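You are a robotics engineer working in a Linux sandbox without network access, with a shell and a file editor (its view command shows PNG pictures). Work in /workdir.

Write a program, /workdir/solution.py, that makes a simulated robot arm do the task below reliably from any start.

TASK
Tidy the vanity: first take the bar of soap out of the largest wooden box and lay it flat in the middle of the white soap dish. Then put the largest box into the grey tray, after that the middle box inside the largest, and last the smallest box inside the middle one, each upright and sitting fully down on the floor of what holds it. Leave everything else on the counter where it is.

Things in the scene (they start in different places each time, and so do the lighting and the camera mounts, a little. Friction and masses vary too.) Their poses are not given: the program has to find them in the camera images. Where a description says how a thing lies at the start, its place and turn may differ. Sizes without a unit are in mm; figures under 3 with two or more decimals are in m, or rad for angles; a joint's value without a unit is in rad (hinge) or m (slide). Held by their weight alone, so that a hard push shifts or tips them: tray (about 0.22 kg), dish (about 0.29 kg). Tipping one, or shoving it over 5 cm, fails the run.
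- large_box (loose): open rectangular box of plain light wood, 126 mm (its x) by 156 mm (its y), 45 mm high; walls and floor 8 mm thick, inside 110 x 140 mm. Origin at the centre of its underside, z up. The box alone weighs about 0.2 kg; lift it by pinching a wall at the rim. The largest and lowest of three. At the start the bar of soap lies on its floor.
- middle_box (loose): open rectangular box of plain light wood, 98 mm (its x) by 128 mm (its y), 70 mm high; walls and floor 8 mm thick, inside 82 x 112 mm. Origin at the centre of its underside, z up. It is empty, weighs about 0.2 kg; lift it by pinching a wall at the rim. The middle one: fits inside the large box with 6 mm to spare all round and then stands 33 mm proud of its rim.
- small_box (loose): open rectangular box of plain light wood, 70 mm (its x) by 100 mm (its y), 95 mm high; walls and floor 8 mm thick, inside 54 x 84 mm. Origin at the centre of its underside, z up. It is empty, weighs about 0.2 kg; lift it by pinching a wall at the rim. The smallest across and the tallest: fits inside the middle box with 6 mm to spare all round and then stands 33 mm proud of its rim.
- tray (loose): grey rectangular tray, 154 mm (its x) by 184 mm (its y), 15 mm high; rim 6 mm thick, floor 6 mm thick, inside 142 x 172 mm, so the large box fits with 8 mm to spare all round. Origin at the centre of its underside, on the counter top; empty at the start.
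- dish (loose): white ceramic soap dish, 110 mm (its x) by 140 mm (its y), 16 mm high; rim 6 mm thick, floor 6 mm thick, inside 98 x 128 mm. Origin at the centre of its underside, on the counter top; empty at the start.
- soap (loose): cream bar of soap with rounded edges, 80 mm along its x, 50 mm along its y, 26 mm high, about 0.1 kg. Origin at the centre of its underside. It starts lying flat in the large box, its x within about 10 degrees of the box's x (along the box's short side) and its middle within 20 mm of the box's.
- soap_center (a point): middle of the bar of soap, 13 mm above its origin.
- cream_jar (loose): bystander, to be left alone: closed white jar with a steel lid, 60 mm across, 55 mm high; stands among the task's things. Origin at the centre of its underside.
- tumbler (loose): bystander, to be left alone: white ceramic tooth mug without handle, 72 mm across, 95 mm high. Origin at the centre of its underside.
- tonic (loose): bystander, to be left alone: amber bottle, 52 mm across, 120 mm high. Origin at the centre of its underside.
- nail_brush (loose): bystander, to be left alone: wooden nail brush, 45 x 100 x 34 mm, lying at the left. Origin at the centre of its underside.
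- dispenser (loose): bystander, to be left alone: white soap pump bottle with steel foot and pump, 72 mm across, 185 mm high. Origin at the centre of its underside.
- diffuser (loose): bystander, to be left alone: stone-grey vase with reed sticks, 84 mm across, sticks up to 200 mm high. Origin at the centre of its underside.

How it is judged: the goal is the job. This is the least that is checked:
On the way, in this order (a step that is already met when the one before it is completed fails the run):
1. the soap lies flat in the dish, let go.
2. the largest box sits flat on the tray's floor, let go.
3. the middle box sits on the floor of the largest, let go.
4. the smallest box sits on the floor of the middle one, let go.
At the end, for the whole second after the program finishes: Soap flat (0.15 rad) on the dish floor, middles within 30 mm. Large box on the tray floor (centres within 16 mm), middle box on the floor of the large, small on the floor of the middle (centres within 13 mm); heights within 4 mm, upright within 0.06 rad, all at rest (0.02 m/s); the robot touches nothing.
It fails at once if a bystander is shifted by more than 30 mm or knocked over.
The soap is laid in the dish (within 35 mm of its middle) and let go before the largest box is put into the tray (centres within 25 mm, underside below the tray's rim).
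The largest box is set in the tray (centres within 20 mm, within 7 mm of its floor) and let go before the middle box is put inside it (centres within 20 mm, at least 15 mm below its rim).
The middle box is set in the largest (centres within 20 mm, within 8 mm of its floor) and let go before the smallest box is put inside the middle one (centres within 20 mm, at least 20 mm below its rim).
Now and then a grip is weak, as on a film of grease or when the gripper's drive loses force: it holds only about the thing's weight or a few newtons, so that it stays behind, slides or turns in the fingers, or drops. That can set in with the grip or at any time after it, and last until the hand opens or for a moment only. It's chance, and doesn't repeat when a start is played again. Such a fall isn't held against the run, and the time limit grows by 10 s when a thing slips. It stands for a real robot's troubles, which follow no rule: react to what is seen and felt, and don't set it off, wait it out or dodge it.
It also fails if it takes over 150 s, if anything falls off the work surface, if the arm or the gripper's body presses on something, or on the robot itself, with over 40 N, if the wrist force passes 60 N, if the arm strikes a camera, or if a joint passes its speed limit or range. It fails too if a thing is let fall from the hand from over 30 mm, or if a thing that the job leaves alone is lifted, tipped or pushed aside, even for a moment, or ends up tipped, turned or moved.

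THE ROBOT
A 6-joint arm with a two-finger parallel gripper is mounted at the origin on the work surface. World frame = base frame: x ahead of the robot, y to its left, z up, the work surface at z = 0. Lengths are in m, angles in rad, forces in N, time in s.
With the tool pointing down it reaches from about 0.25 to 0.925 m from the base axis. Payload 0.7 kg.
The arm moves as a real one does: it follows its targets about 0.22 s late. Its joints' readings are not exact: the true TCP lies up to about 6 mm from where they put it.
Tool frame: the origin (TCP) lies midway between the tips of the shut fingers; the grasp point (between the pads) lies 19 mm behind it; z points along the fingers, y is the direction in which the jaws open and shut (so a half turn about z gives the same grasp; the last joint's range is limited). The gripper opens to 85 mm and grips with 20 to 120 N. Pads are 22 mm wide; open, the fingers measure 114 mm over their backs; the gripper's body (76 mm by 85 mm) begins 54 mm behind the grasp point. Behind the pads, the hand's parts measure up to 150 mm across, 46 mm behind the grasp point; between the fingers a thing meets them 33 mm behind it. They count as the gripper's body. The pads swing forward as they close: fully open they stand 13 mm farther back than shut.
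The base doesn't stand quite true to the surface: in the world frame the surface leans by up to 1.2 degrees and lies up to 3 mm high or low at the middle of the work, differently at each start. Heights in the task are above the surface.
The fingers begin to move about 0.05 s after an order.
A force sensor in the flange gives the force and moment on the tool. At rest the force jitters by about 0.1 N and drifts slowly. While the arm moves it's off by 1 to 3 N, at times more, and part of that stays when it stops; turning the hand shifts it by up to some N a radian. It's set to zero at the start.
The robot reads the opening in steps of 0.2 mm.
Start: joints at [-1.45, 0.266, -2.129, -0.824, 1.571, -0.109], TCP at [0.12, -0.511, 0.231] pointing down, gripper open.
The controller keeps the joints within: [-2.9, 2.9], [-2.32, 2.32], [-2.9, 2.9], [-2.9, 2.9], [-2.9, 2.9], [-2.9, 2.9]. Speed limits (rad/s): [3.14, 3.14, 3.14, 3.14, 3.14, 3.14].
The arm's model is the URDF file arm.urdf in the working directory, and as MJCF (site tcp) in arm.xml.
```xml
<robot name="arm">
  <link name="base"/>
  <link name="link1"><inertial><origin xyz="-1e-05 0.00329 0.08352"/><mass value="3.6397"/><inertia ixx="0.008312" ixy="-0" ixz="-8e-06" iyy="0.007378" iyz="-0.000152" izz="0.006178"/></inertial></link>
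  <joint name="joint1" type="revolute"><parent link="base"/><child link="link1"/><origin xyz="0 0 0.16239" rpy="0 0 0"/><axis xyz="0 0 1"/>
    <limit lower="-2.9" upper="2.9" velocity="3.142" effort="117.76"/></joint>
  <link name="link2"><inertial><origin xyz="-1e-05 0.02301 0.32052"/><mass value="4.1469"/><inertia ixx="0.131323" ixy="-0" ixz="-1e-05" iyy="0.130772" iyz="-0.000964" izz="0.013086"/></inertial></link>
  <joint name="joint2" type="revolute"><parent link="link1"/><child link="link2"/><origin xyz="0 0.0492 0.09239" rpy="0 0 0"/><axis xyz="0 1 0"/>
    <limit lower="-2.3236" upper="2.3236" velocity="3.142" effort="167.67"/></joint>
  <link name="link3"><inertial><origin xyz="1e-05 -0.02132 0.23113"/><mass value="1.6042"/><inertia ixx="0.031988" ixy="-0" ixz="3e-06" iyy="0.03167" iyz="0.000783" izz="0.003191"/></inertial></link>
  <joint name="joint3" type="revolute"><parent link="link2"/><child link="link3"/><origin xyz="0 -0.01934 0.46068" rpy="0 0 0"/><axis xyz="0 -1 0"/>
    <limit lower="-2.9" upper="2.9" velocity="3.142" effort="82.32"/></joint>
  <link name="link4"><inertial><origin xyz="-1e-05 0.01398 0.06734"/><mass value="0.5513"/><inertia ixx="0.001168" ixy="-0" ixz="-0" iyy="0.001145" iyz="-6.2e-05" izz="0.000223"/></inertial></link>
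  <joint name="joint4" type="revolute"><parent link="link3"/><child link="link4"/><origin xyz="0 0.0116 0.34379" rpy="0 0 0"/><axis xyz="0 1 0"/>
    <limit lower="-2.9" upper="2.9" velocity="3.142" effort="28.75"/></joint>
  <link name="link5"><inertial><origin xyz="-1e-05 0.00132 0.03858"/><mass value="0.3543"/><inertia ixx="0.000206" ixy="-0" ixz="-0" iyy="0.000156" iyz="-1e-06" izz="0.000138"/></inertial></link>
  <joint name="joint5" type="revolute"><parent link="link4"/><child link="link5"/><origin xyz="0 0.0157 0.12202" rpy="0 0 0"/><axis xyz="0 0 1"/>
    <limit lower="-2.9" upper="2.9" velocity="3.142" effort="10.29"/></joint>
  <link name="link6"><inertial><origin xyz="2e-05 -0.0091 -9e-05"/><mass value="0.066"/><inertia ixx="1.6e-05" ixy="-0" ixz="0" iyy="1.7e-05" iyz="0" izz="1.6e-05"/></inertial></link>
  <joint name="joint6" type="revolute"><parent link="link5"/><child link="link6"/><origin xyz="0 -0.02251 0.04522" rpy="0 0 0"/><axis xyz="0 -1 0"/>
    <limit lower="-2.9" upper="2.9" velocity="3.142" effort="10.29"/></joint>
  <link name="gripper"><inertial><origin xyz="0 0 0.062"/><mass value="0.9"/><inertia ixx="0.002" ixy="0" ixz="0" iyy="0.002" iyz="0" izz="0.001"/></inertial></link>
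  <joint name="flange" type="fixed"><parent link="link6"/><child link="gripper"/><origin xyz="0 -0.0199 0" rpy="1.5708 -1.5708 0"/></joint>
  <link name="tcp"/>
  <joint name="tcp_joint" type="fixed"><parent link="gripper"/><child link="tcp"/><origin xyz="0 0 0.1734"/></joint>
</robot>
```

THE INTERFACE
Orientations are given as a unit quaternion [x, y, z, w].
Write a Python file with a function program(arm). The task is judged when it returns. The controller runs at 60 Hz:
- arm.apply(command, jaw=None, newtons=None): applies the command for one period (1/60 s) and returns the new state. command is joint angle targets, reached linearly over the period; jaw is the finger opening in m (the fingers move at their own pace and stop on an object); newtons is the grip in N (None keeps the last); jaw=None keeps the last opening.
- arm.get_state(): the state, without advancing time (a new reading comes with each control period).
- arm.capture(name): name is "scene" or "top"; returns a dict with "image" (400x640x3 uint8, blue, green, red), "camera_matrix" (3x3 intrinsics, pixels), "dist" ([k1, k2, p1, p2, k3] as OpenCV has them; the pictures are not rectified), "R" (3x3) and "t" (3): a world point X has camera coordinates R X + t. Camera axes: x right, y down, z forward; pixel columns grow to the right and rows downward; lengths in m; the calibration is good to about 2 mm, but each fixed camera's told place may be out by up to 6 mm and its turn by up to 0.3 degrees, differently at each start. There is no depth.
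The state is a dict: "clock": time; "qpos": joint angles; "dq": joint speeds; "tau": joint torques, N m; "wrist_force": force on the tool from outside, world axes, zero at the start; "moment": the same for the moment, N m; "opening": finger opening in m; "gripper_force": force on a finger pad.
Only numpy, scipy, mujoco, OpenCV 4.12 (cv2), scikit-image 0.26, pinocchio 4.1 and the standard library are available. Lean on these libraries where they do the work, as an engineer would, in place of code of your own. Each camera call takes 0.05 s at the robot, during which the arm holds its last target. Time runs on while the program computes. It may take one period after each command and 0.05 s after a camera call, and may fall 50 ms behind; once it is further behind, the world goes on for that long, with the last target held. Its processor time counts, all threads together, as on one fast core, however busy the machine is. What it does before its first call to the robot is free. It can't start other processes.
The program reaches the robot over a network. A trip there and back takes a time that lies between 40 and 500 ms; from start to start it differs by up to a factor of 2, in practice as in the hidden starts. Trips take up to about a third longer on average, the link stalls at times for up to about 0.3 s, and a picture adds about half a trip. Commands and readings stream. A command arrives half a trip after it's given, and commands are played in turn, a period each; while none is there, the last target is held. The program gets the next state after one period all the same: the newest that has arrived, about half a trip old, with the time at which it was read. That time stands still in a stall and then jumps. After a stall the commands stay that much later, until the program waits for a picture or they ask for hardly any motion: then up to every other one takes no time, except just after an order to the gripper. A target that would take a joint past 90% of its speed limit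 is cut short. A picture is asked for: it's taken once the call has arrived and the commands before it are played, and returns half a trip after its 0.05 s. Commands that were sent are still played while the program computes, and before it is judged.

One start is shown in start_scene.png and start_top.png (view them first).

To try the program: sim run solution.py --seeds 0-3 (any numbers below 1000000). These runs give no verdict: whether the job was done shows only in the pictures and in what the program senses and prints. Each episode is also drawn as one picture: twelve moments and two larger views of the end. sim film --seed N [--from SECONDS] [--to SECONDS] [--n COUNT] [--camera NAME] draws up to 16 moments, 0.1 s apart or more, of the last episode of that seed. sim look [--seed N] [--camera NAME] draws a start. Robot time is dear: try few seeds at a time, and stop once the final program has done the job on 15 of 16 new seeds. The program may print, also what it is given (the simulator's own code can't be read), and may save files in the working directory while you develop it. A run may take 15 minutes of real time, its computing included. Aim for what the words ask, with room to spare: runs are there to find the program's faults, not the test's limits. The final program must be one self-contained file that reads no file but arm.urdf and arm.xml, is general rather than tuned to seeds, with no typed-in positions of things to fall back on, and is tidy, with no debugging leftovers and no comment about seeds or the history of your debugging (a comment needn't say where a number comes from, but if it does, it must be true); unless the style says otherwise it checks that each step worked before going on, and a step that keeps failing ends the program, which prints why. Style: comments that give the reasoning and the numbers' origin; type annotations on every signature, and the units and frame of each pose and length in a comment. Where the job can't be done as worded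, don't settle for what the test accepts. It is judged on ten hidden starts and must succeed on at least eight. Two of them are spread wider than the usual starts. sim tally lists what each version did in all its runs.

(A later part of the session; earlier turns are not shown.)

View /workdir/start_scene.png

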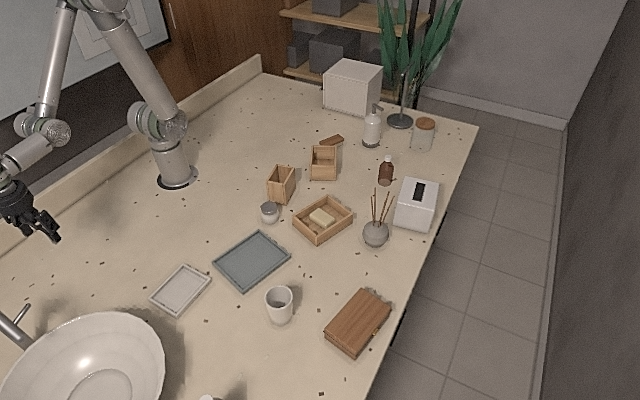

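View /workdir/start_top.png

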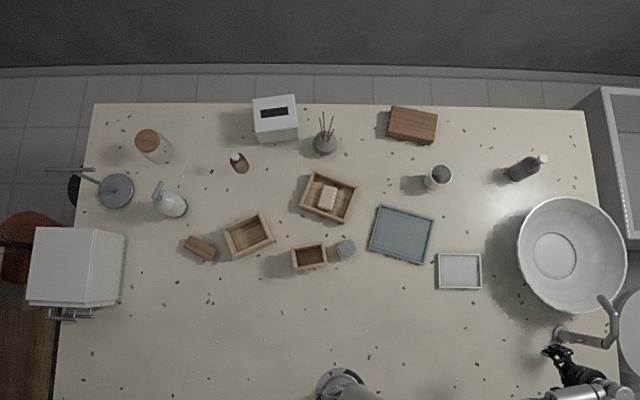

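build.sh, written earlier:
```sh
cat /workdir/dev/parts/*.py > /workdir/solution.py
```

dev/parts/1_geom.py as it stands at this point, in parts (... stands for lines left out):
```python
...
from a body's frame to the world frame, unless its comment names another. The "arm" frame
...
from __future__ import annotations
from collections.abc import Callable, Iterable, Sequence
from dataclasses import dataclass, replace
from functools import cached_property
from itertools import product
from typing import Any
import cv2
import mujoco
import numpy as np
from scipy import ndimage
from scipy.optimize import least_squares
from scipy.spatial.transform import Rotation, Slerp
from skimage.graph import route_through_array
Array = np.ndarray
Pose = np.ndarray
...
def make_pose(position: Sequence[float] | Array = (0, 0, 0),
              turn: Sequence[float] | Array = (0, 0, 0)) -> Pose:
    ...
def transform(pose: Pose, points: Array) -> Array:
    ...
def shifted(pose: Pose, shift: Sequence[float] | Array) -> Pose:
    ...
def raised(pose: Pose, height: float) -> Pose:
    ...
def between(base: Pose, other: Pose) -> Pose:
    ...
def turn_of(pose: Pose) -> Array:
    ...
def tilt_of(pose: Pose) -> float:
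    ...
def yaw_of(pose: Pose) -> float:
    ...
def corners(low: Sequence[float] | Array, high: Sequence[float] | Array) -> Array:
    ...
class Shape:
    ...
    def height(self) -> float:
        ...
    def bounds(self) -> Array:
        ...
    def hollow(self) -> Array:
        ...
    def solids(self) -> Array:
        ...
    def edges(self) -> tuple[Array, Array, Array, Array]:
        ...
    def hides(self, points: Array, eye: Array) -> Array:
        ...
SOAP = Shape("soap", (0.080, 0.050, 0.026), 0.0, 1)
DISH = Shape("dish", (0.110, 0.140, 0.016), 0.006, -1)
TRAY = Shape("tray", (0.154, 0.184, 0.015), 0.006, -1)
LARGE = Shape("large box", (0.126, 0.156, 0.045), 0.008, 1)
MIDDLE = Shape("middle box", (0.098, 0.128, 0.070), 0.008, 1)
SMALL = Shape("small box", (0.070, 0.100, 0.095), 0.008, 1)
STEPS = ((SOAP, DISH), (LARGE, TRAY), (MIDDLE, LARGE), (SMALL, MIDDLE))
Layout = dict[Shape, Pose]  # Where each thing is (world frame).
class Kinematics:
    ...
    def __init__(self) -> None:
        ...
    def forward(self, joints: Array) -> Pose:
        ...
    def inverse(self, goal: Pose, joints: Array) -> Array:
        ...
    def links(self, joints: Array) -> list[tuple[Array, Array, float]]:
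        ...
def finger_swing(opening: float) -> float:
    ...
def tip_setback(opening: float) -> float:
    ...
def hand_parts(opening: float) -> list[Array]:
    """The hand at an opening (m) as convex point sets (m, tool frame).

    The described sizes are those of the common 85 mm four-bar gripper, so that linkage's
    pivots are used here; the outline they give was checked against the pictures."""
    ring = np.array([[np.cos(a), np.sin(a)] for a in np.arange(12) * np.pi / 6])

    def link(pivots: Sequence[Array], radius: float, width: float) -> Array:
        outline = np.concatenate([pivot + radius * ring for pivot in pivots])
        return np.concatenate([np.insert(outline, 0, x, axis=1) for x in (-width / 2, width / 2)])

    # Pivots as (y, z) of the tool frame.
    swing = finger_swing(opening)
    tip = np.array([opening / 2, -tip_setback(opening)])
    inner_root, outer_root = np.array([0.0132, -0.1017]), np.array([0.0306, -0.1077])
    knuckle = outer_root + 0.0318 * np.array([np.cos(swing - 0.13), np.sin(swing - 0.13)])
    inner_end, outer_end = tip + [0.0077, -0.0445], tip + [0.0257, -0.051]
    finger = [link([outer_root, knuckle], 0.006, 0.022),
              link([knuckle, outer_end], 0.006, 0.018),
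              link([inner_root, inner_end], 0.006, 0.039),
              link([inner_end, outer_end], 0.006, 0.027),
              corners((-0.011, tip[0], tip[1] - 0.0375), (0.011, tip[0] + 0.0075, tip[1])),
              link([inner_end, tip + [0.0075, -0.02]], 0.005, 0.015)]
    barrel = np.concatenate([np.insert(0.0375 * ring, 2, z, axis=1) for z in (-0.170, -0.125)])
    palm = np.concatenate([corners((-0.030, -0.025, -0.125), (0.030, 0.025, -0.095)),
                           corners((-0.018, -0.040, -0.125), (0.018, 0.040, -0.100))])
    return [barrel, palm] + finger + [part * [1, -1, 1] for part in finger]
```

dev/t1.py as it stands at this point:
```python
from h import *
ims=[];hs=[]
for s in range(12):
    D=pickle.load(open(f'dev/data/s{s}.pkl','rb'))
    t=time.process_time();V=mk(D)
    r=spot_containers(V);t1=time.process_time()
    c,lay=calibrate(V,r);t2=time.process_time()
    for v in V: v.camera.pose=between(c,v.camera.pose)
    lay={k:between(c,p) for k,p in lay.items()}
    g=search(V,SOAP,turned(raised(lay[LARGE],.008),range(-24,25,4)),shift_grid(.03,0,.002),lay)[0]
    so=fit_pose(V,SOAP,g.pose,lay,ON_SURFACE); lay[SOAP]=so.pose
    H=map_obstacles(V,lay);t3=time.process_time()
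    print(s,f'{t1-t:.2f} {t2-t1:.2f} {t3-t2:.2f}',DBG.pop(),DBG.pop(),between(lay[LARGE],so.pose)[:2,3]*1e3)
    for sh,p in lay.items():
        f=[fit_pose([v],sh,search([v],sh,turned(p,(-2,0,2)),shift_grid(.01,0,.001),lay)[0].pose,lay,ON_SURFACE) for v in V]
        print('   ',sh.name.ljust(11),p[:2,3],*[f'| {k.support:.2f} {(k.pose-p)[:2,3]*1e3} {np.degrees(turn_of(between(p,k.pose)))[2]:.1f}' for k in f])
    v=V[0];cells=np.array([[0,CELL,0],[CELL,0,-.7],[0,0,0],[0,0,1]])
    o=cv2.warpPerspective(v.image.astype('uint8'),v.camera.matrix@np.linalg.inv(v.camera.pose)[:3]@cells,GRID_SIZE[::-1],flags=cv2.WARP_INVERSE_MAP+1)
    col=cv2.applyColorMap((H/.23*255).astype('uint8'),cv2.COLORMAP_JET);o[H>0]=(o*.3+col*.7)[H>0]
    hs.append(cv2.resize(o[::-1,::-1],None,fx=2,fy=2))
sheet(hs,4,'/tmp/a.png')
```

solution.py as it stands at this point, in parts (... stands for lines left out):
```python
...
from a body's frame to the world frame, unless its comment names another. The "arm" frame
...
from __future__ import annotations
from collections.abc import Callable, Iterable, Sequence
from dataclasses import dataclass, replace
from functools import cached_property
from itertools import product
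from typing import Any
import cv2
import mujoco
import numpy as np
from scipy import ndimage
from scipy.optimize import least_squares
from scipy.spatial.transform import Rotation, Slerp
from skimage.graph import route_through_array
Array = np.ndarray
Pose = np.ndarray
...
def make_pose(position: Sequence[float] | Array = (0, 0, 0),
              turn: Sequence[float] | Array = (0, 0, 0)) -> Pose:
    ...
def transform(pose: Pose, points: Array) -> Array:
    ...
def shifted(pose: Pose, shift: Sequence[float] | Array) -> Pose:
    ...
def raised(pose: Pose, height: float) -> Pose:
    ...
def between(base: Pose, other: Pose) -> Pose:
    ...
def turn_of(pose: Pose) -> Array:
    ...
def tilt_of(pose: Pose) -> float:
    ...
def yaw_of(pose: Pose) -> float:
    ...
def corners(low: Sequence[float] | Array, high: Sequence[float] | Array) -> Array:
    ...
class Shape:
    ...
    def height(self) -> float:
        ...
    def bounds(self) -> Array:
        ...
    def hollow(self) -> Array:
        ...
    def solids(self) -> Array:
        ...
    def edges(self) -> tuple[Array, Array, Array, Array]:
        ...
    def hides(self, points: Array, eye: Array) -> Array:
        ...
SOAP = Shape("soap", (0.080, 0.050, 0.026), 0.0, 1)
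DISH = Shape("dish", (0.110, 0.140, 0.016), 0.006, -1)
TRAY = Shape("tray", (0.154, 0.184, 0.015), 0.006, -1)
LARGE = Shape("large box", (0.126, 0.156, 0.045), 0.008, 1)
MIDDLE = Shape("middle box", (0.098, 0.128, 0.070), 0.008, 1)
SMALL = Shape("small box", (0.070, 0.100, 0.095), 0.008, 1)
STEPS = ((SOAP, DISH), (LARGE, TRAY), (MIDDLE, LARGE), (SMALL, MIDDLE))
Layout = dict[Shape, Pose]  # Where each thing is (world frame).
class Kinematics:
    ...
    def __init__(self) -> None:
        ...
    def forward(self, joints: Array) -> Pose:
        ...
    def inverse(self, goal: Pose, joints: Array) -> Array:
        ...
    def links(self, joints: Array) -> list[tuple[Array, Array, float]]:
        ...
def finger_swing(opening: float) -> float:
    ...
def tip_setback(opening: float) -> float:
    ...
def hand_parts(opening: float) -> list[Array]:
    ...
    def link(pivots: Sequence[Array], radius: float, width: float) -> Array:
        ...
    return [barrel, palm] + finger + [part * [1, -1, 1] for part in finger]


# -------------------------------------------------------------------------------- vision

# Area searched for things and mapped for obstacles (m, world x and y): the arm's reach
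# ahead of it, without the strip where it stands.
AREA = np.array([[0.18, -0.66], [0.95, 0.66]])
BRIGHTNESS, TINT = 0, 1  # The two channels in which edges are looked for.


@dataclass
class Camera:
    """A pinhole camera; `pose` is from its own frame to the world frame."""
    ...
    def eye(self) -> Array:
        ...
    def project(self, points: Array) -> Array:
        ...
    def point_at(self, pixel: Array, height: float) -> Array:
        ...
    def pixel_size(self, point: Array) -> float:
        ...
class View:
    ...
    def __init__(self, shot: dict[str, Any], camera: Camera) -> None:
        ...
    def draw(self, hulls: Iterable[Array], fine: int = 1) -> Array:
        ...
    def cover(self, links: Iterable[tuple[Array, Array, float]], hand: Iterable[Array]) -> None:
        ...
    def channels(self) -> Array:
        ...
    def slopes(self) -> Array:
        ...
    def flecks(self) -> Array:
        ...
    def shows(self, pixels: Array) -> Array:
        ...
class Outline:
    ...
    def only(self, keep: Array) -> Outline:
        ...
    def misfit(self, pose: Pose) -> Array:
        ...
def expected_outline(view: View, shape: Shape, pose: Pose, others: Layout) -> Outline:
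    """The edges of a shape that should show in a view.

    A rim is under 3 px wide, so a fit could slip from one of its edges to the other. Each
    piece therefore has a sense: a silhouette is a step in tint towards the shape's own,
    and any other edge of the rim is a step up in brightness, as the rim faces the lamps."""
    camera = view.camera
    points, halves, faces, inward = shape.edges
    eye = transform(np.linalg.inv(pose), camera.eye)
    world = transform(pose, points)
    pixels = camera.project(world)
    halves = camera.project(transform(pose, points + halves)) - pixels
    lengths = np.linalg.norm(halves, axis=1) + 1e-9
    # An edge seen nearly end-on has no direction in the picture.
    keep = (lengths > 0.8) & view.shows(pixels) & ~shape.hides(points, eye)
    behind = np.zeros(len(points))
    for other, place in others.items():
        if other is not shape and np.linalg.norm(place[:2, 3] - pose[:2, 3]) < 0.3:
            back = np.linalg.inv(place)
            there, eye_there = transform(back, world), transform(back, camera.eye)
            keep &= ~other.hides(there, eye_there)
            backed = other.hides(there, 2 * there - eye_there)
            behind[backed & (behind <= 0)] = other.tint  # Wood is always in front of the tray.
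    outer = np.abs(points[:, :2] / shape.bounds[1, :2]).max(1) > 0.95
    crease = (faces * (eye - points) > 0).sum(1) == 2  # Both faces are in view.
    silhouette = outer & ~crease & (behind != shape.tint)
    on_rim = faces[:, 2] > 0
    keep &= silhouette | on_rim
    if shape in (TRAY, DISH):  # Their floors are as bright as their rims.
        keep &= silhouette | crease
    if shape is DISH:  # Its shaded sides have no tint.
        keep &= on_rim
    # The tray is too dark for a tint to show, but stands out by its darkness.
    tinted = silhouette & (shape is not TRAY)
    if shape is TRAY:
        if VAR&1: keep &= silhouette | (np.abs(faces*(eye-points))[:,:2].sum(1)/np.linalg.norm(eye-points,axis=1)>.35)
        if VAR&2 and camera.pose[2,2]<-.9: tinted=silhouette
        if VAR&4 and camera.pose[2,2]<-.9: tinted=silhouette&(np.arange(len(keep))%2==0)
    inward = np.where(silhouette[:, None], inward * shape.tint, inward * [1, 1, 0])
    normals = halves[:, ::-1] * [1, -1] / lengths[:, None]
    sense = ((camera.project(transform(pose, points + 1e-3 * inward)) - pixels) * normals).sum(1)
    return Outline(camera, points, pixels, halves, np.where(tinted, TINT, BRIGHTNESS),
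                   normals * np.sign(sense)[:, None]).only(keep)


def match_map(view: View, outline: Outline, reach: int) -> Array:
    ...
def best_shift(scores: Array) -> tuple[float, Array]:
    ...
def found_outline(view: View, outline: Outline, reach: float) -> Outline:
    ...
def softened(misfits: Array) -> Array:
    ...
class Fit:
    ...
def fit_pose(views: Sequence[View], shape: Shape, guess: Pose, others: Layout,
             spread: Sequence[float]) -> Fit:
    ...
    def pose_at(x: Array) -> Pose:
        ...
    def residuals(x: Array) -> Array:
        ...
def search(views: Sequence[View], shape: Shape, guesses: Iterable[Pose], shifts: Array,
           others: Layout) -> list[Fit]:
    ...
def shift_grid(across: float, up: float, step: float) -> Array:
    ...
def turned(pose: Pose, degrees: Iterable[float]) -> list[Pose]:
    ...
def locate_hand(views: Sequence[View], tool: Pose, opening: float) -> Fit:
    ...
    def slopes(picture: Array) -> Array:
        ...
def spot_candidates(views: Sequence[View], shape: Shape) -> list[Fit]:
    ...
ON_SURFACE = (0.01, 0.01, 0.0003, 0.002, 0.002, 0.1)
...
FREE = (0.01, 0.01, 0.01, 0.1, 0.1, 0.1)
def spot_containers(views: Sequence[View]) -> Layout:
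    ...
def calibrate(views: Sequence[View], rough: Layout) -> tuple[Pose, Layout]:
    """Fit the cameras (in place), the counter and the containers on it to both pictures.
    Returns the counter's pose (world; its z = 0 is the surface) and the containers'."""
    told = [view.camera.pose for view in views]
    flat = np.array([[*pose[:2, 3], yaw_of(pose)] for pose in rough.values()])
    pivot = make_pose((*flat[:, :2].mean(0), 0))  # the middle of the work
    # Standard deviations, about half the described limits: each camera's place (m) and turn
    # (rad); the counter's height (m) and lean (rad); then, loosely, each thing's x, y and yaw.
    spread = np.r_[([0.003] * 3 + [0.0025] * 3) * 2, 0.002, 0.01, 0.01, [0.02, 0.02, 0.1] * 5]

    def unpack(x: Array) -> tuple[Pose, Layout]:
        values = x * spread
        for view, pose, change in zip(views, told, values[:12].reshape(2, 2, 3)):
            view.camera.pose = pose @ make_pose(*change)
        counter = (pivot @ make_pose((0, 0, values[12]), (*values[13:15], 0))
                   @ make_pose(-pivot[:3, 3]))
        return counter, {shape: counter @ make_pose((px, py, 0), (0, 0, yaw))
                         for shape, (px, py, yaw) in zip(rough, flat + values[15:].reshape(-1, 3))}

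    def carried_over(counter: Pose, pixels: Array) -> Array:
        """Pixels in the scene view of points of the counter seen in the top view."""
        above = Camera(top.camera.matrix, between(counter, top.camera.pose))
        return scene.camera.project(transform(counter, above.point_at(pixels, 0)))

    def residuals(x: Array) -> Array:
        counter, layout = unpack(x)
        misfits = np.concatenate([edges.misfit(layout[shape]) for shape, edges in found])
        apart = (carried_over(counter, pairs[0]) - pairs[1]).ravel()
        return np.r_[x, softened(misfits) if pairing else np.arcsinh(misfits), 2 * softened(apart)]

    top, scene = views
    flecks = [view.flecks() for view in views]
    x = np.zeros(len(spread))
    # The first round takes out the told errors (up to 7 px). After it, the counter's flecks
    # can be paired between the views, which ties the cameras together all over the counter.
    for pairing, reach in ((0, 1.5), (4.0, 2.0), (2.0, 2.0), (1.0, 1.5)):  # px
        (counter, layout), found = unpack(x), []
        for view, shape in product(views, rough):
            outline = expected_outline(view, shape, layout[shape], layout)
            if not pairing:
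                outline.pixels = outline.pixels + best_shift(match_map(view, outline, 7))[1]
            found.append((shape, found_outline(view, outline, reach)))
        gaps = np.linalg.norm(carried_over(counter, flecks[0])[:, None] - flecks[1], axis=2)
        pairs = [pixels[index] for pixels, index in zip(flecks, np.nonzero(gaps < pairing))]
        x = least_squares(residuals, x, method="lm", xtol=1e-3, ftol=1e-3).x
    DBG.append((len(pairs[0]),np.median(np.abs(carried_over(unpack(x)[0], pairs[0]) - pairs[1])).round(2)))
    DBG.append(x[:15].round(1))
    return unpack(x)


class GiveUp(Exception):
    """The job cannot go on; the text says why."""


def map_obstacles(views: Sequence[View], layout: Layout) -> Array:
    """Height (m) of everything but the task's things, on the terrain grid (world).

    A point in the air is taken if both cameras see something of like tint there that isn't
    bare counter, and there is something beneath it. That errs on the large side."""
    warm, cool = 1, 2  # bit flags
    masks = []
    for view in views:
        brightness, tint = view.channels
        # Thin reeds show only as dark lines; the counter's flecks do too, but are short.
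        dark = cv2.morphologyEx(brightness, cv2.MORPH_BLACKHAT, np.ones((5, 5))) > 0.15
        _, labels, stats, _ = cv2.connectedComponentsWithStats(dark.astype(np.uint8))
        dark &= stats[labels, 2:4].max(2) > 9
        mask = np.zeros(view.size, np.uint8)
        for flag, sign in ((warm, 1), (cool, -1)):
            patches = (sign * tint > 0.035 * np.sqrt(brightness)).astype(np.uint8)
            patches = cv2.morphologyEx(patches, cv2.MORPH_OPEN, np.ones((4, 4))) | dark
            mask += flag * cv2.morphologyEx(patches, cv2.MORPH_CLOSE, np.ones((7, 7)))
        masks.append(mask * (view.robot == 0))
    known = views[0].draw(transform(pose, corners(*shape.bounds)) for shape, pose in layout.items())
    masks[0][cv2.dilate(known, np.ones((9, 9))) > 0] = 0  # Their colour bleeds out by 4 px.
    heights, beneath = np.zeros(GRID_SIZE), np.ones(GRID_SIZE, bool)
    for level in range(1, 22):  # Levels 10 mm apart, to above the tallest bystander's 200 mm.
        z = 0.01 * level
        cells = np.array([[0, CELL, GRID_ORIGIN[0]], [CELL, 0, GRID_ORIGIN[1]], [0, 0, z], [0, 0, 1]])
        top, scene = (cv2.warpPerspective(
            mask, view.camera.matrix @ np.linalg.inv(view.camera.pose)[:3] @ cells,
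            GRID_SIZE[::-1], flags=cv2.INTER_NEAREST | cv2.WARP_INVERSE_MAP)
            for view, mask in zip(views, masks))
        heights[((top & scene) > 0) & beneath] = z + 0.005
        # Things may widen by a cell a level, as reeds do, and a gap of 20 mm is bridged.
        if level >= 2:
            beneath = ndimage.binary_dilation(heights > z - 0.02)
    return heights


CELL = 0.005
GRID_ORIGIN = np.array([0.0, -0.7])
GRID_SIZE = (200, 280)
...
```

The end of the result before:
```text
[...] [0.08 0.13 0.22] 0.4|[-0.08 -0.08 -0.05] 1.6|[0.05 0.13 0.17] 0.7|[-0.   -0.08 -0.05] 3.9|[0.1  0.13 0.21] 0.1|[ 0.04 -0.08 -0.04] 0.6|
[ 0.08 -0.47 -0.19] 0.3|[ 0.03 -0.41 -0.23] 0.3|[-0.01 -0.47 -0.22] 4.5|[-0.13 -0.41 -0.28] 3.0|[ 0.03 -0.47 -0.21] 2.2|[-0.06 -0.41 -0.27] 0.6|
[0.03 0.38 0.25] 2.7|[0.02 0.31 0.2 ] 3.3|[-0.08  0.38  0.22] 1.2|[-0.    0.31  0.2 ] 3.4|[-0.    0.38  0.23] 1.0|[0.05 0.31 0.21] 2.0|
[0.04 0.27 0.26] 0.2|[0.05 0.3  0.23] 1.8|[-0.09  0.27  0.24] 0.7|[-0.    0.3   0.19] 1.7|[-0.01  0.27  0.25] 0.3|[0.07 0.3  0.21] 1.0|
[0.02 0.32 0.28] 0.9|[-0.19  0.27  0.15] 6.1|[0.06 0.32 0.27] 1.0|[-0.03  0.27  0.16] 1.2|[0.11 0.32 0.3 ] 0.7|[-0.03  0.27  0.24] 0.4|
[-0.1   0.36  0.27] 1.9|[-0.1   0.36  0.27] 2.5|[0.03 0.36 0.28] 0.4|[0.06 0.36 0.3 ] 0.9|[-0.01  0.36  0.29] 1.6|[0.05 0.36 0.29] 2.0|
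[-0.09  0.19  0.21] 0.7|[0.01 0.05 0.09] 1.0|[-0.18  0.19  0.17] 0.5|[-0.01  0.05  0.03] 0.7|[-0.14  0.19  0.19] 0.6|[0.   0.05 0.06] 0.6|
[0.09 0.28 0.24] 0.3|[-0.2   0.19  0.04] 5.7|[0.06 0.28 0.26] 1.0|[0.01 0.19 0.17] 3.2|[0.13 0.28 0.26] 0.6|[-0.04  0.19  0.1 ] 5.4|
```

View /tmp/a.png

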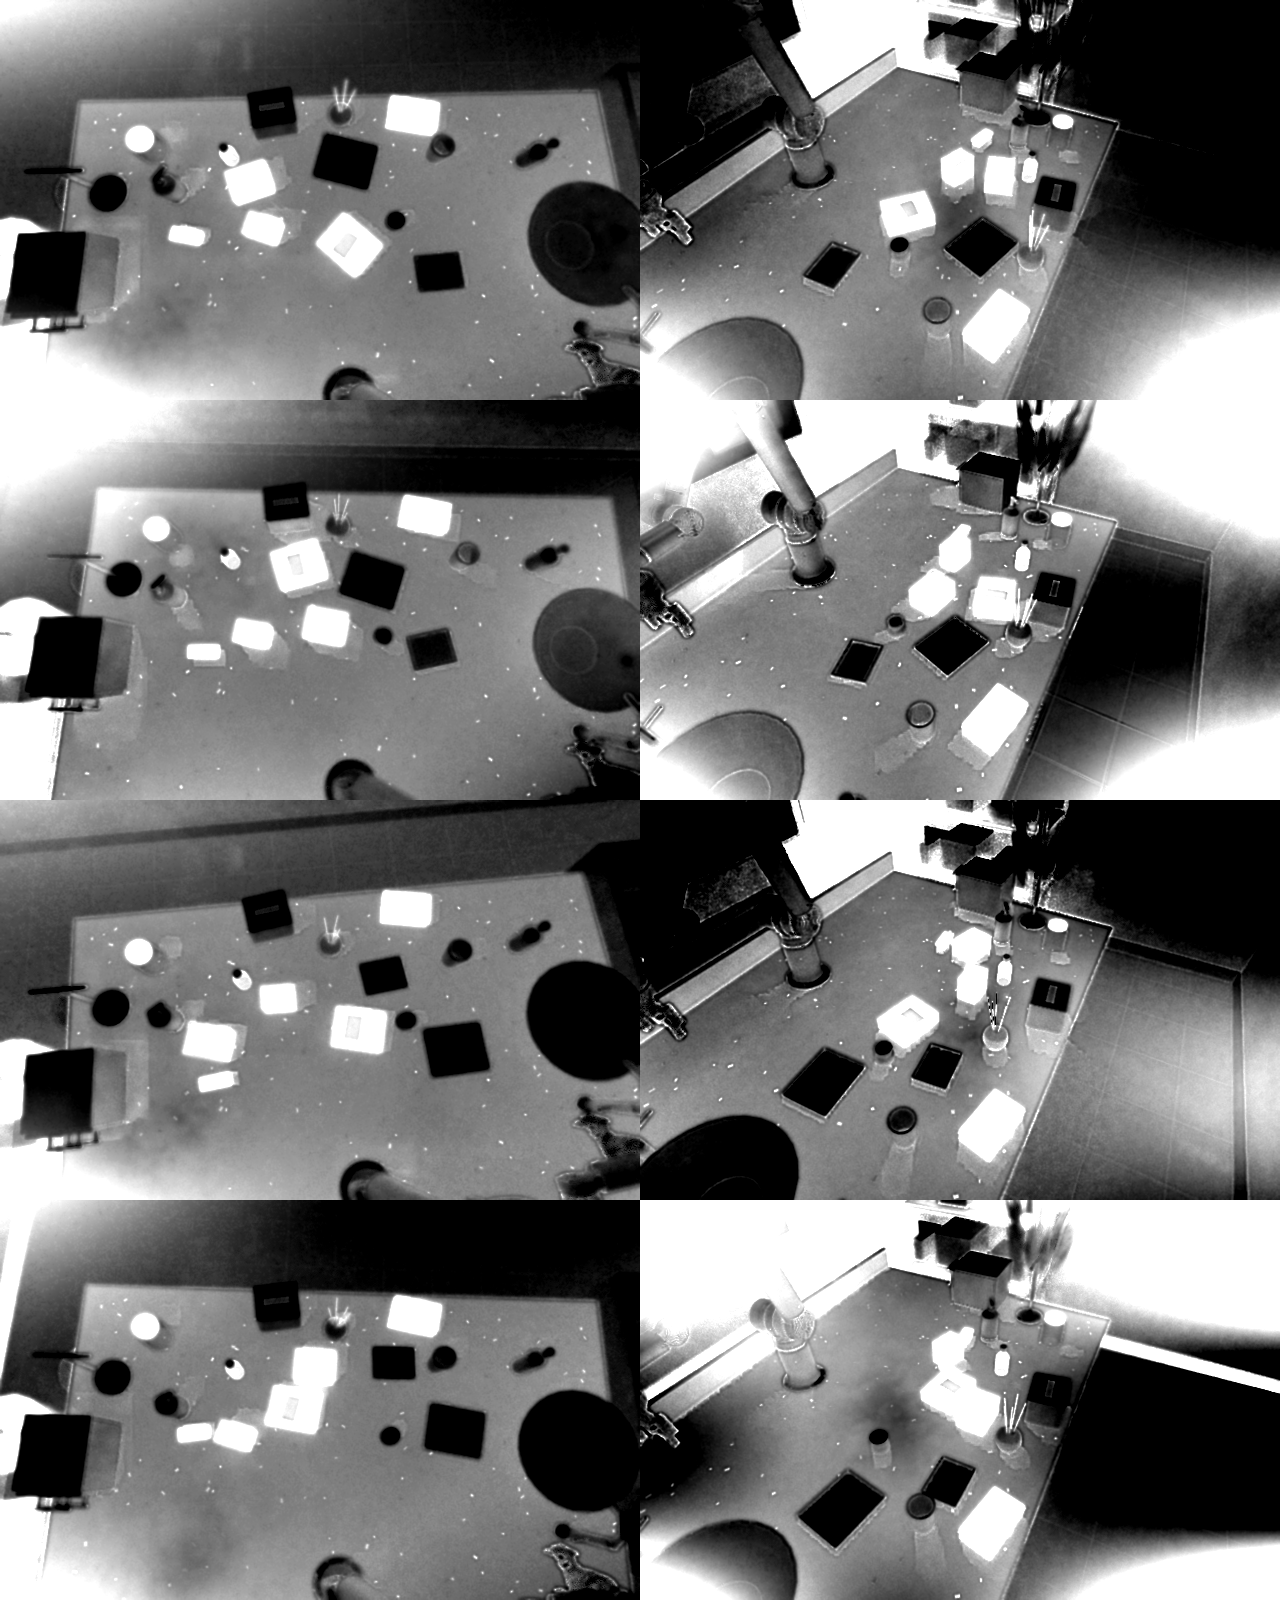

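```bash
cd /workdir; python - <<'E'
p='dev/parts/2_vision.py';s=open(p).read()
a=s.index("    if shape is TRAY:\n        if VAR");b=s.index("    inward = np.where(silh")
s=s[:a]+s[b:]
a=s.index("def map_obstacles")
s=s[:a]+'''def map_obstacles(views: Sequence[View], layout: Layout) -> list[tuple[Array, float]]:
    """Everything on the counter but the task's things, each as the corners of a footprint
    (m, world x and y) and a height (m).

    Any patch of the top view that isn't bare counter or a known thing is an obstacle. It
    counts as tall unless the scene view shows it low down and not higher up."""
    low, tall = 0.06, 0.21  # m; above the jar and the brush, and above the diffuser's reeds
    top, scene = views
    known = [cv2.dilate(view.draw(transform(pose, corners(*shape.bounds))
                                  for shape, pose in layout.items()) | view.robot,
                        np.ones((size, size))) > 0  # Colour bleeds out by up to 3 px.
             for view, size in zip(views, (7, 3))]
    unknown = (top.draw([corners((*AREA[0], 0), (*AREA[1], 0))]) > 0) & ~known[0]
    obstacles = []
    for sign, least in ((1, 0.05), (-1, 0.022)):  # Wood stands out more than white does.
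        above, aside = (sign * view.channels[TINT] > least * np.sqrt(view.channels[BRIGHTNESS].clip(0.3))
                        for view in views)
        # A lamp's sheen is a faint cool patch too, but unlike a thing it has no sharp edge.
        sharp = np.linalg.norm(top.slopes[TINT], axis=0) > 0.35
        labels, _ = ndimage.label(ndimage.binary_opening(above & unknown, np.ones((4, 4))))
        for index, window in enumerate(ndimage.find_objects(labels), 1):
            rows, columns = np.nonzero(labels[window] == index)
            rows, columns = rows + window[0].start, columns + window[1].start
            if len(rows) < 30 or sharp[rows, columns].sum() < 12:
                continue
            pixels = np.c_[columns, rows].astype(float)
            shares = []  # of the patch that the scene view confirms, at each height
            for z in (0.03, 0.055, 0.10):
                u, v = scene.camera.project(top.camera.point_at(pixels, z)).round().astype(int).clip(
                    0, np.array(scene.size[::-1]) - 1).T
                open_to_view = ~known[1][v, u]
                shares.append((aside[v, u] & open_to_view).sum() / (open_to_view.sum() + 10))
            height = low if max(shares[:2]) > 0.5 and shares[2] < 0.25 else tall
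            # Seen from above, a thing stands anywhere along the sight lines up to its top;
            # the tall ones are at their full width only up to about 0.12 m.
            outline = np.concatenate([top.camera.point_at(pixels, z) for z in (0, min(height, 0.12))])
            obstacles.append((cv2.convexHull(outline[:, :2].astype(np.float32))[:, 0], height))
    return obstacles
'''
s=s.replace('''    for pairing, reach in ((0, 1.5), (4.0, 2.0), (2.0, 2.0), (1.0, 1.5)):  # px
        (counter, layout), found = unpack(x), []
        for view, shape in product(views, rough):
            outline = expected_outline(view, shape, layout[shape], layout)
''','''    for pairing, reach in ((0, 1.5), (4.0, 2.0), (2.0, 1.5), (1.0, 1.5)):  # px
        (counter, layout), found = unpack(x), []
        if pairing == 2.0:  # Now both views together can tell a rim from a shadow's edge.
            layout = {shape: search(views, shape, turned(pose, (-2, 0, 2)),
                                    shift_grid(0.014, 0, 0.001), layout)[0].pose
                      for shape, pose in layout.items()}
            flat = np.array([[*pose[:2, 3], yaw_of(pose)]
                             for pose in (between(counter, pose) for pose in layout.values())])
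            x[15:] = 0
        for view, shape in product(views, rough):
            outline = expected_outline(view, shape, layout[shape], layout)
''')
s=s.replace("AREA = np.array([[0.18, -0.66], [0.95, 0.66]])","AREA = np.array([[0.22, -0.66], [0.92, 0.66]])")
open(p,'w').write(s)
p='dev/parts/1_geom.py';s=open(p).read()
a=s.index("    finger = [link([outer_root");b=s.index("    return [barrel, palm]")
s=s[:a]+'''    finger = [link([outer_root, knuckle], 0.0035, 0.008),
              link([knuckle, outer_end], 0.005, 0.023),
              link([inner_root, inner_end], 0.004, 0.029),
              link([inner_end, outer_end], 0.0055, 0.012),
              corners((-0.009, tip[0], tip[1] - 0.0375), (0.009, tip[0] + 0.005, tip[1])),
              link([inner_end, tip + [0.0075, -0.0105]], 0.005, 0.013)]
    barrel = np.concatenate([np.insert(0.037 * ring, 2, z, axis=1) for z in (-0.170, -0.128)])
    palm = np.concatenate([corners((-0.017, -0.0245, -0.125), (0.017, 0.0245, -0.0835)),
                           corners((-0.004, -0.0395, -0.125), (0.004, 0.0395, -0.099))])
'''+s[b:]
s=s.replace("pivots are used here; the outline they give was checked against the pictures.","pivots are used here. The parts' thicknesses were fitted to the hand's outline in the\n    pictures: they are for finding the hand, not for keeping it clear of things.")
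open(p,'w').write(s)
p='dev/t1.py';s=open(p).read()
a=s.index("    v=V[0];cells");b=s.index("sheet(hs")
s=s[:a]+'''    v=V[0];cells=np.array([[0,.0025,0],[.0025,0,-.7],[0,0,0],[0,0,1]])
    o=cv2.warpPerspective(v.image.astype('uint8'),v.camera.matrix@np.linalg.inv(v.camera.pose)[:3]@cells,(560,400),flags=cv2.WARP_INVERSE_MAP+1)
    for poly,h in H: cv2.polylines(o,[((poly-[0,-.7])/.0025)[:,::-1].astype('int32')],True,(0,0,255) if h>.1 else (0,255,0))
    hs.append(o[::-1,::-1])
'''+s[b:]
open(p,'w').write(s)
E
sh dev/build.sh; OMP_NUM_THREADS=1 python dev/t1.py | grep -E "tray"
```

View /tmp/a.png

```text
    tray        [ 0.71 -0.01] | 0.65 [10.38 -2.3 ] -0.1 | 0.82 [-0.27  0.14] -0.1
    tray        [ 0.53 -0.37] | 0.67 [ 0.12 -0.06] -0.1 | 0.81 [-0.06 -0.06] 0.1
    tray        [ 0.51 -0.29] | 0.55 [ -2.38 -10.06] 0.1 | 0.86 [ 0.14 -0.16] -0.2
    tray        [ 0.63 -0.06] | 0.51 [0.46 0.71] 0.1 | 0.90 [0.02 0.16] -0.0
    tray        [ 0.67 -0.23] | 0.69 [-0.33  0.3 ] -0.1 | 0.72 [ 0.28 -0.22] 0.0
    tray        [ 0.38 -0.33] | 0.61 [ 0.47 -9.87] -0.0 | 0.77 [-0.1   0.06] -0.0
    tray        [ 0.64 -0.16] | 0.53 [-0.79 -1.29] -0.1 | 0.91 [0.11 0.03] 0.0
    tray        [ 0.68 -0.22] | 0.67 [-0.05  0.16] 0.3 | 0.95 [ 0.11 -0.04] -0.1
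    tray        [ 0.4  -0.39] | 0.59 [-0.79 -0.42] -0.1 | 0.80 [0.18 0.29] -0.2
    tray        [ 0.41 -0.26] | 0.69 [  5.06 -10.07] 0.5 | 0.81 [0.23 0.06] -0.0
    tray        [ 0.48 -0.37] | 0.65 [10.37 -2.5 ] -0.3 | 0.73 [0.09 0.66] -0.1
    tray        [ 0.46 -0.23] | 0.58 [-0.22 -0.04] -0.0 | 0.80 [0.2  0.06] -0.0
```

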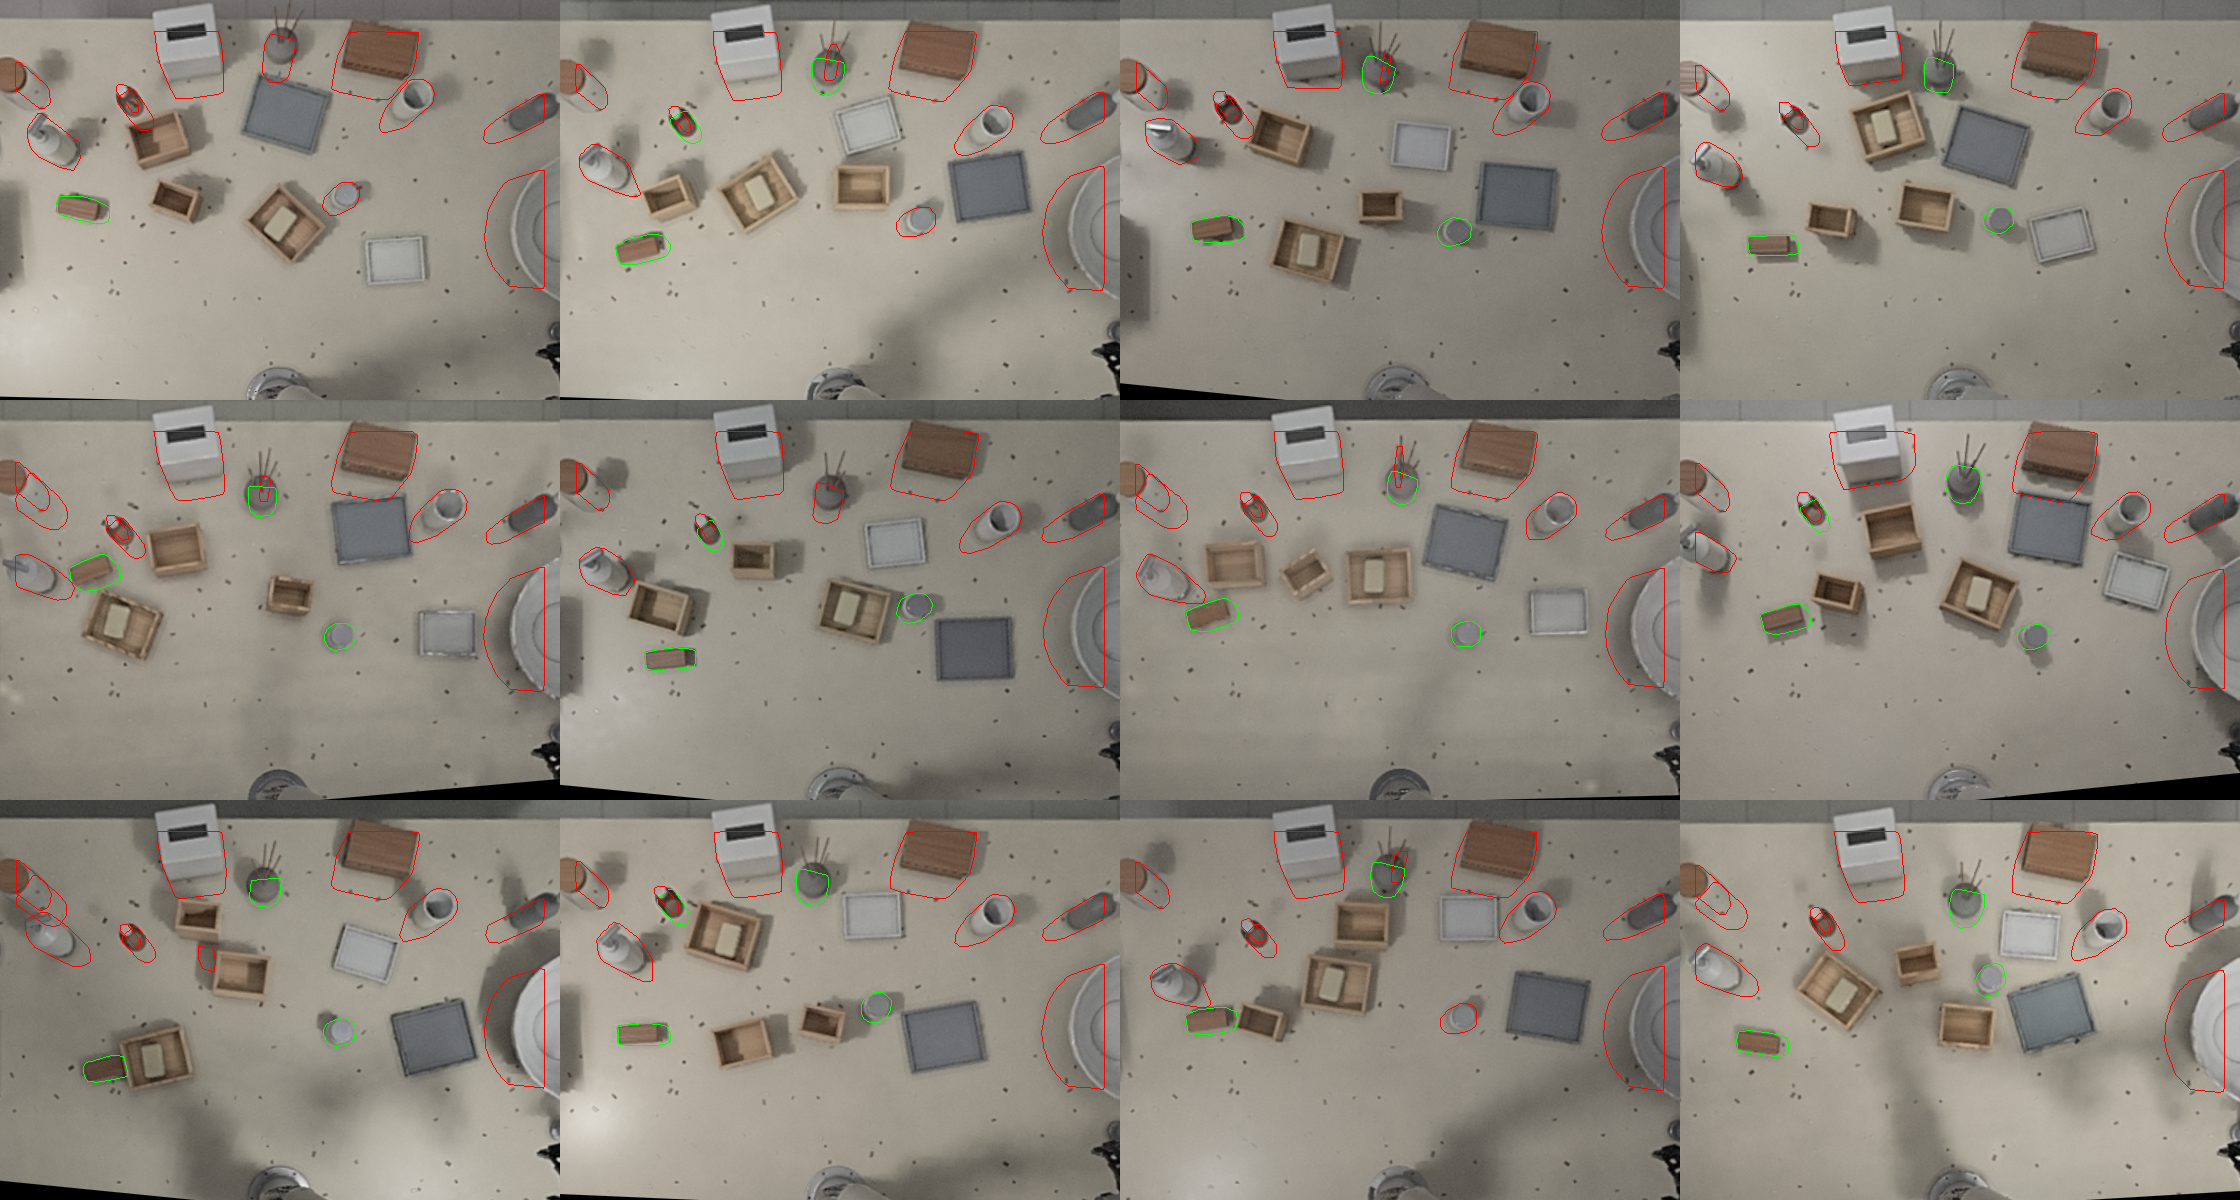

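```bash
cd /workdir; python - <<'E'
p='dev/parts/2_vision.py';s=open(p).read()
a=s.index("def map_obstacles")
s=s[:a]+'''def find_obstacles(views: Sequence[View], layout: Layout) -> list[tuple[Array, float]]:
    """Everything on the counter but the task's things, each as the corners of a footprint
    (m, world x and y) and a height (m).

    Any patch of the top view that isn't bare counter or a known thing is an obstacle. It is
    taken to be as tall as the diffuser's reeds, unless it measures as the jar or the brush."""
    top, scene = views
    known = [cv2.dilate(view.draw(transform(pose, corners(*shape.bounds))
                                  for shape, pose in layout.items()) | view.robot,
                        np.ones((size, size))) > 0  # Colour bleeds out by up to 3 px.
             for view, size in zip(views, (7, 3))]
    unknown = (top.draw([corners((*AREA[0], 0), (*AREA[1], 0))]) > 0) & ~known[0]
    # A lamp's sheen is a faint cool patch too, but unlike a thing it has no sharp edge.
    sharp = np.linalg.norm(top.slopes[TINT], axis=0) > 0.35
    levels = np.arange(0.03, 0.135, 0.01)  # m, heights tried for a patch's top
    obstacles = []
    # Sign and least strength of the tint; size (m) of the low thing of that tint: brush, jar.
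    for sign, least, size in ((1, 0.08, (0.045, 0.100, 0.034)), (-1, 0.025, (0.060, 0.060, 0.055))):
        above, aside = (sign * tint > least * np.sqrt(brightness.clip(0.3))
                        for brightness, tint in (view.channels for view in views))
        labels, _ = ndimage.label(ndimage.binary_opening(above & unknown, np.ones((4, 4))))
        footprints, mismatches = [], []
        for rows, columns in ndimage.value_indices(labels, ignore_value=0).values():
            if len(rows) < 30 or sharp[rows, columns].sum() < 12:
                continue
            pixels = np.c_[columns, rows].astype(float)
            spots = np.array([top.camera.point_at(pixels, z) for z in levels])
            u, v = np.moveaxis(scene.camera.project(spots).round().astype(int).clip(
                0, np.array(scene.size[::-1]) - 1), 2, 0)
            # The patch lies at the height at which the scene view confirms most of it.
            shares = np.where(known[1][v, u], 0.5, aside[v, u]).mean(1)
            level = shares.argmax() if shares.max() > 0.5 else -1
            outline = np.r_[top.camera.point_at(pixels, 0), spots[level]][:, :2]
            footprints.append(cv2.convexHull(outline.astype(np.float32))[:, 0])
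            sides = cv2.minAreaRect(top.camera.point_at(pixels, size[2])[:, :2].astype(np.float32))[1]
            mismatches.append(np.abs(np.r_[sorted(sides), levels[level] / 2] - np.multiply(size, (1, 1, 0.5))).max())
        DBG.append(np.sort(mismatches)[:3]*1e3)
        obstacles += [(footprint, size[2] if mismatch == min(mismatches) < 0.015 else 0.2)
                      for footprint, mismatch in zip(footprints, mismatches)]
    return obstacles
'''
open(p,'w').write(s)
E
sed -i 's/map_obstacles/find_obstacles/' dev/t1.py; sh dev/build.sh; OMP_NUM_THREADS=1 python dev/t1.py | grep -E "^[0-9]"
```

View /tmp/a.png

```text
0 1.02 0.28 0.06 [ 5.01 31.35 37.5 ] [ 8.44 38.   43.75] [-6.47  7.95]
1 1.09 0.34 0.05 [ 6.32  9.72 37.24] [ 9.4  38.45 41.87] [ 1.43 -5.86]
2 1.21 0.49 0.07 [12.5  16.16 32.5 ] [12.92 34.77 38.  ] [ 1.49 -1.93]
3 1.00 0.31 0.07 [ 4.01 13.99 27.5 ] [ 4.59 38.   51.31] [2.88 9.01]
4 1.31 0.25 0.05 [ 2.52 11.77 33.16] [ 9.75 38.   40.05] [ 2.6  15.31]
5 1.14 0.36 0.05 [ 9.07 33.4  34.42] [ 4.63 38.   73.72] [ 2.89 16.09]
6 1.17 0.31 0.06 [ 3.17 12.5  18.12] [ 7.32 40.41 43.  ] [ 1.84 11.68]
7 1.03 0.34 0.05 [ 3.85 15.7  22.5 ] [ 4.61 38.   52.79] [1.08 0.83]
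8 1.06 0.34 0.05 [ 7.5  14.62 37.5 ] [10.52 38.   46.47] [-3.71 11.44]
9 1.09 0.36 0.05 [ 6.04 17.66 40.33] [ 6.44 35.22 38.  ] [ -6.8  -13.64]
10 0.96 0.33 0.06 [ 6.45 18.99 37.5 ] [ 7.9  38.   51.34] [ 0.23 11.63]
11 1.12 0.30 0.05 [12.5  21.51 34.05] [ 6.22 38.   43.9 ] [ -3.59 -15.08]
```

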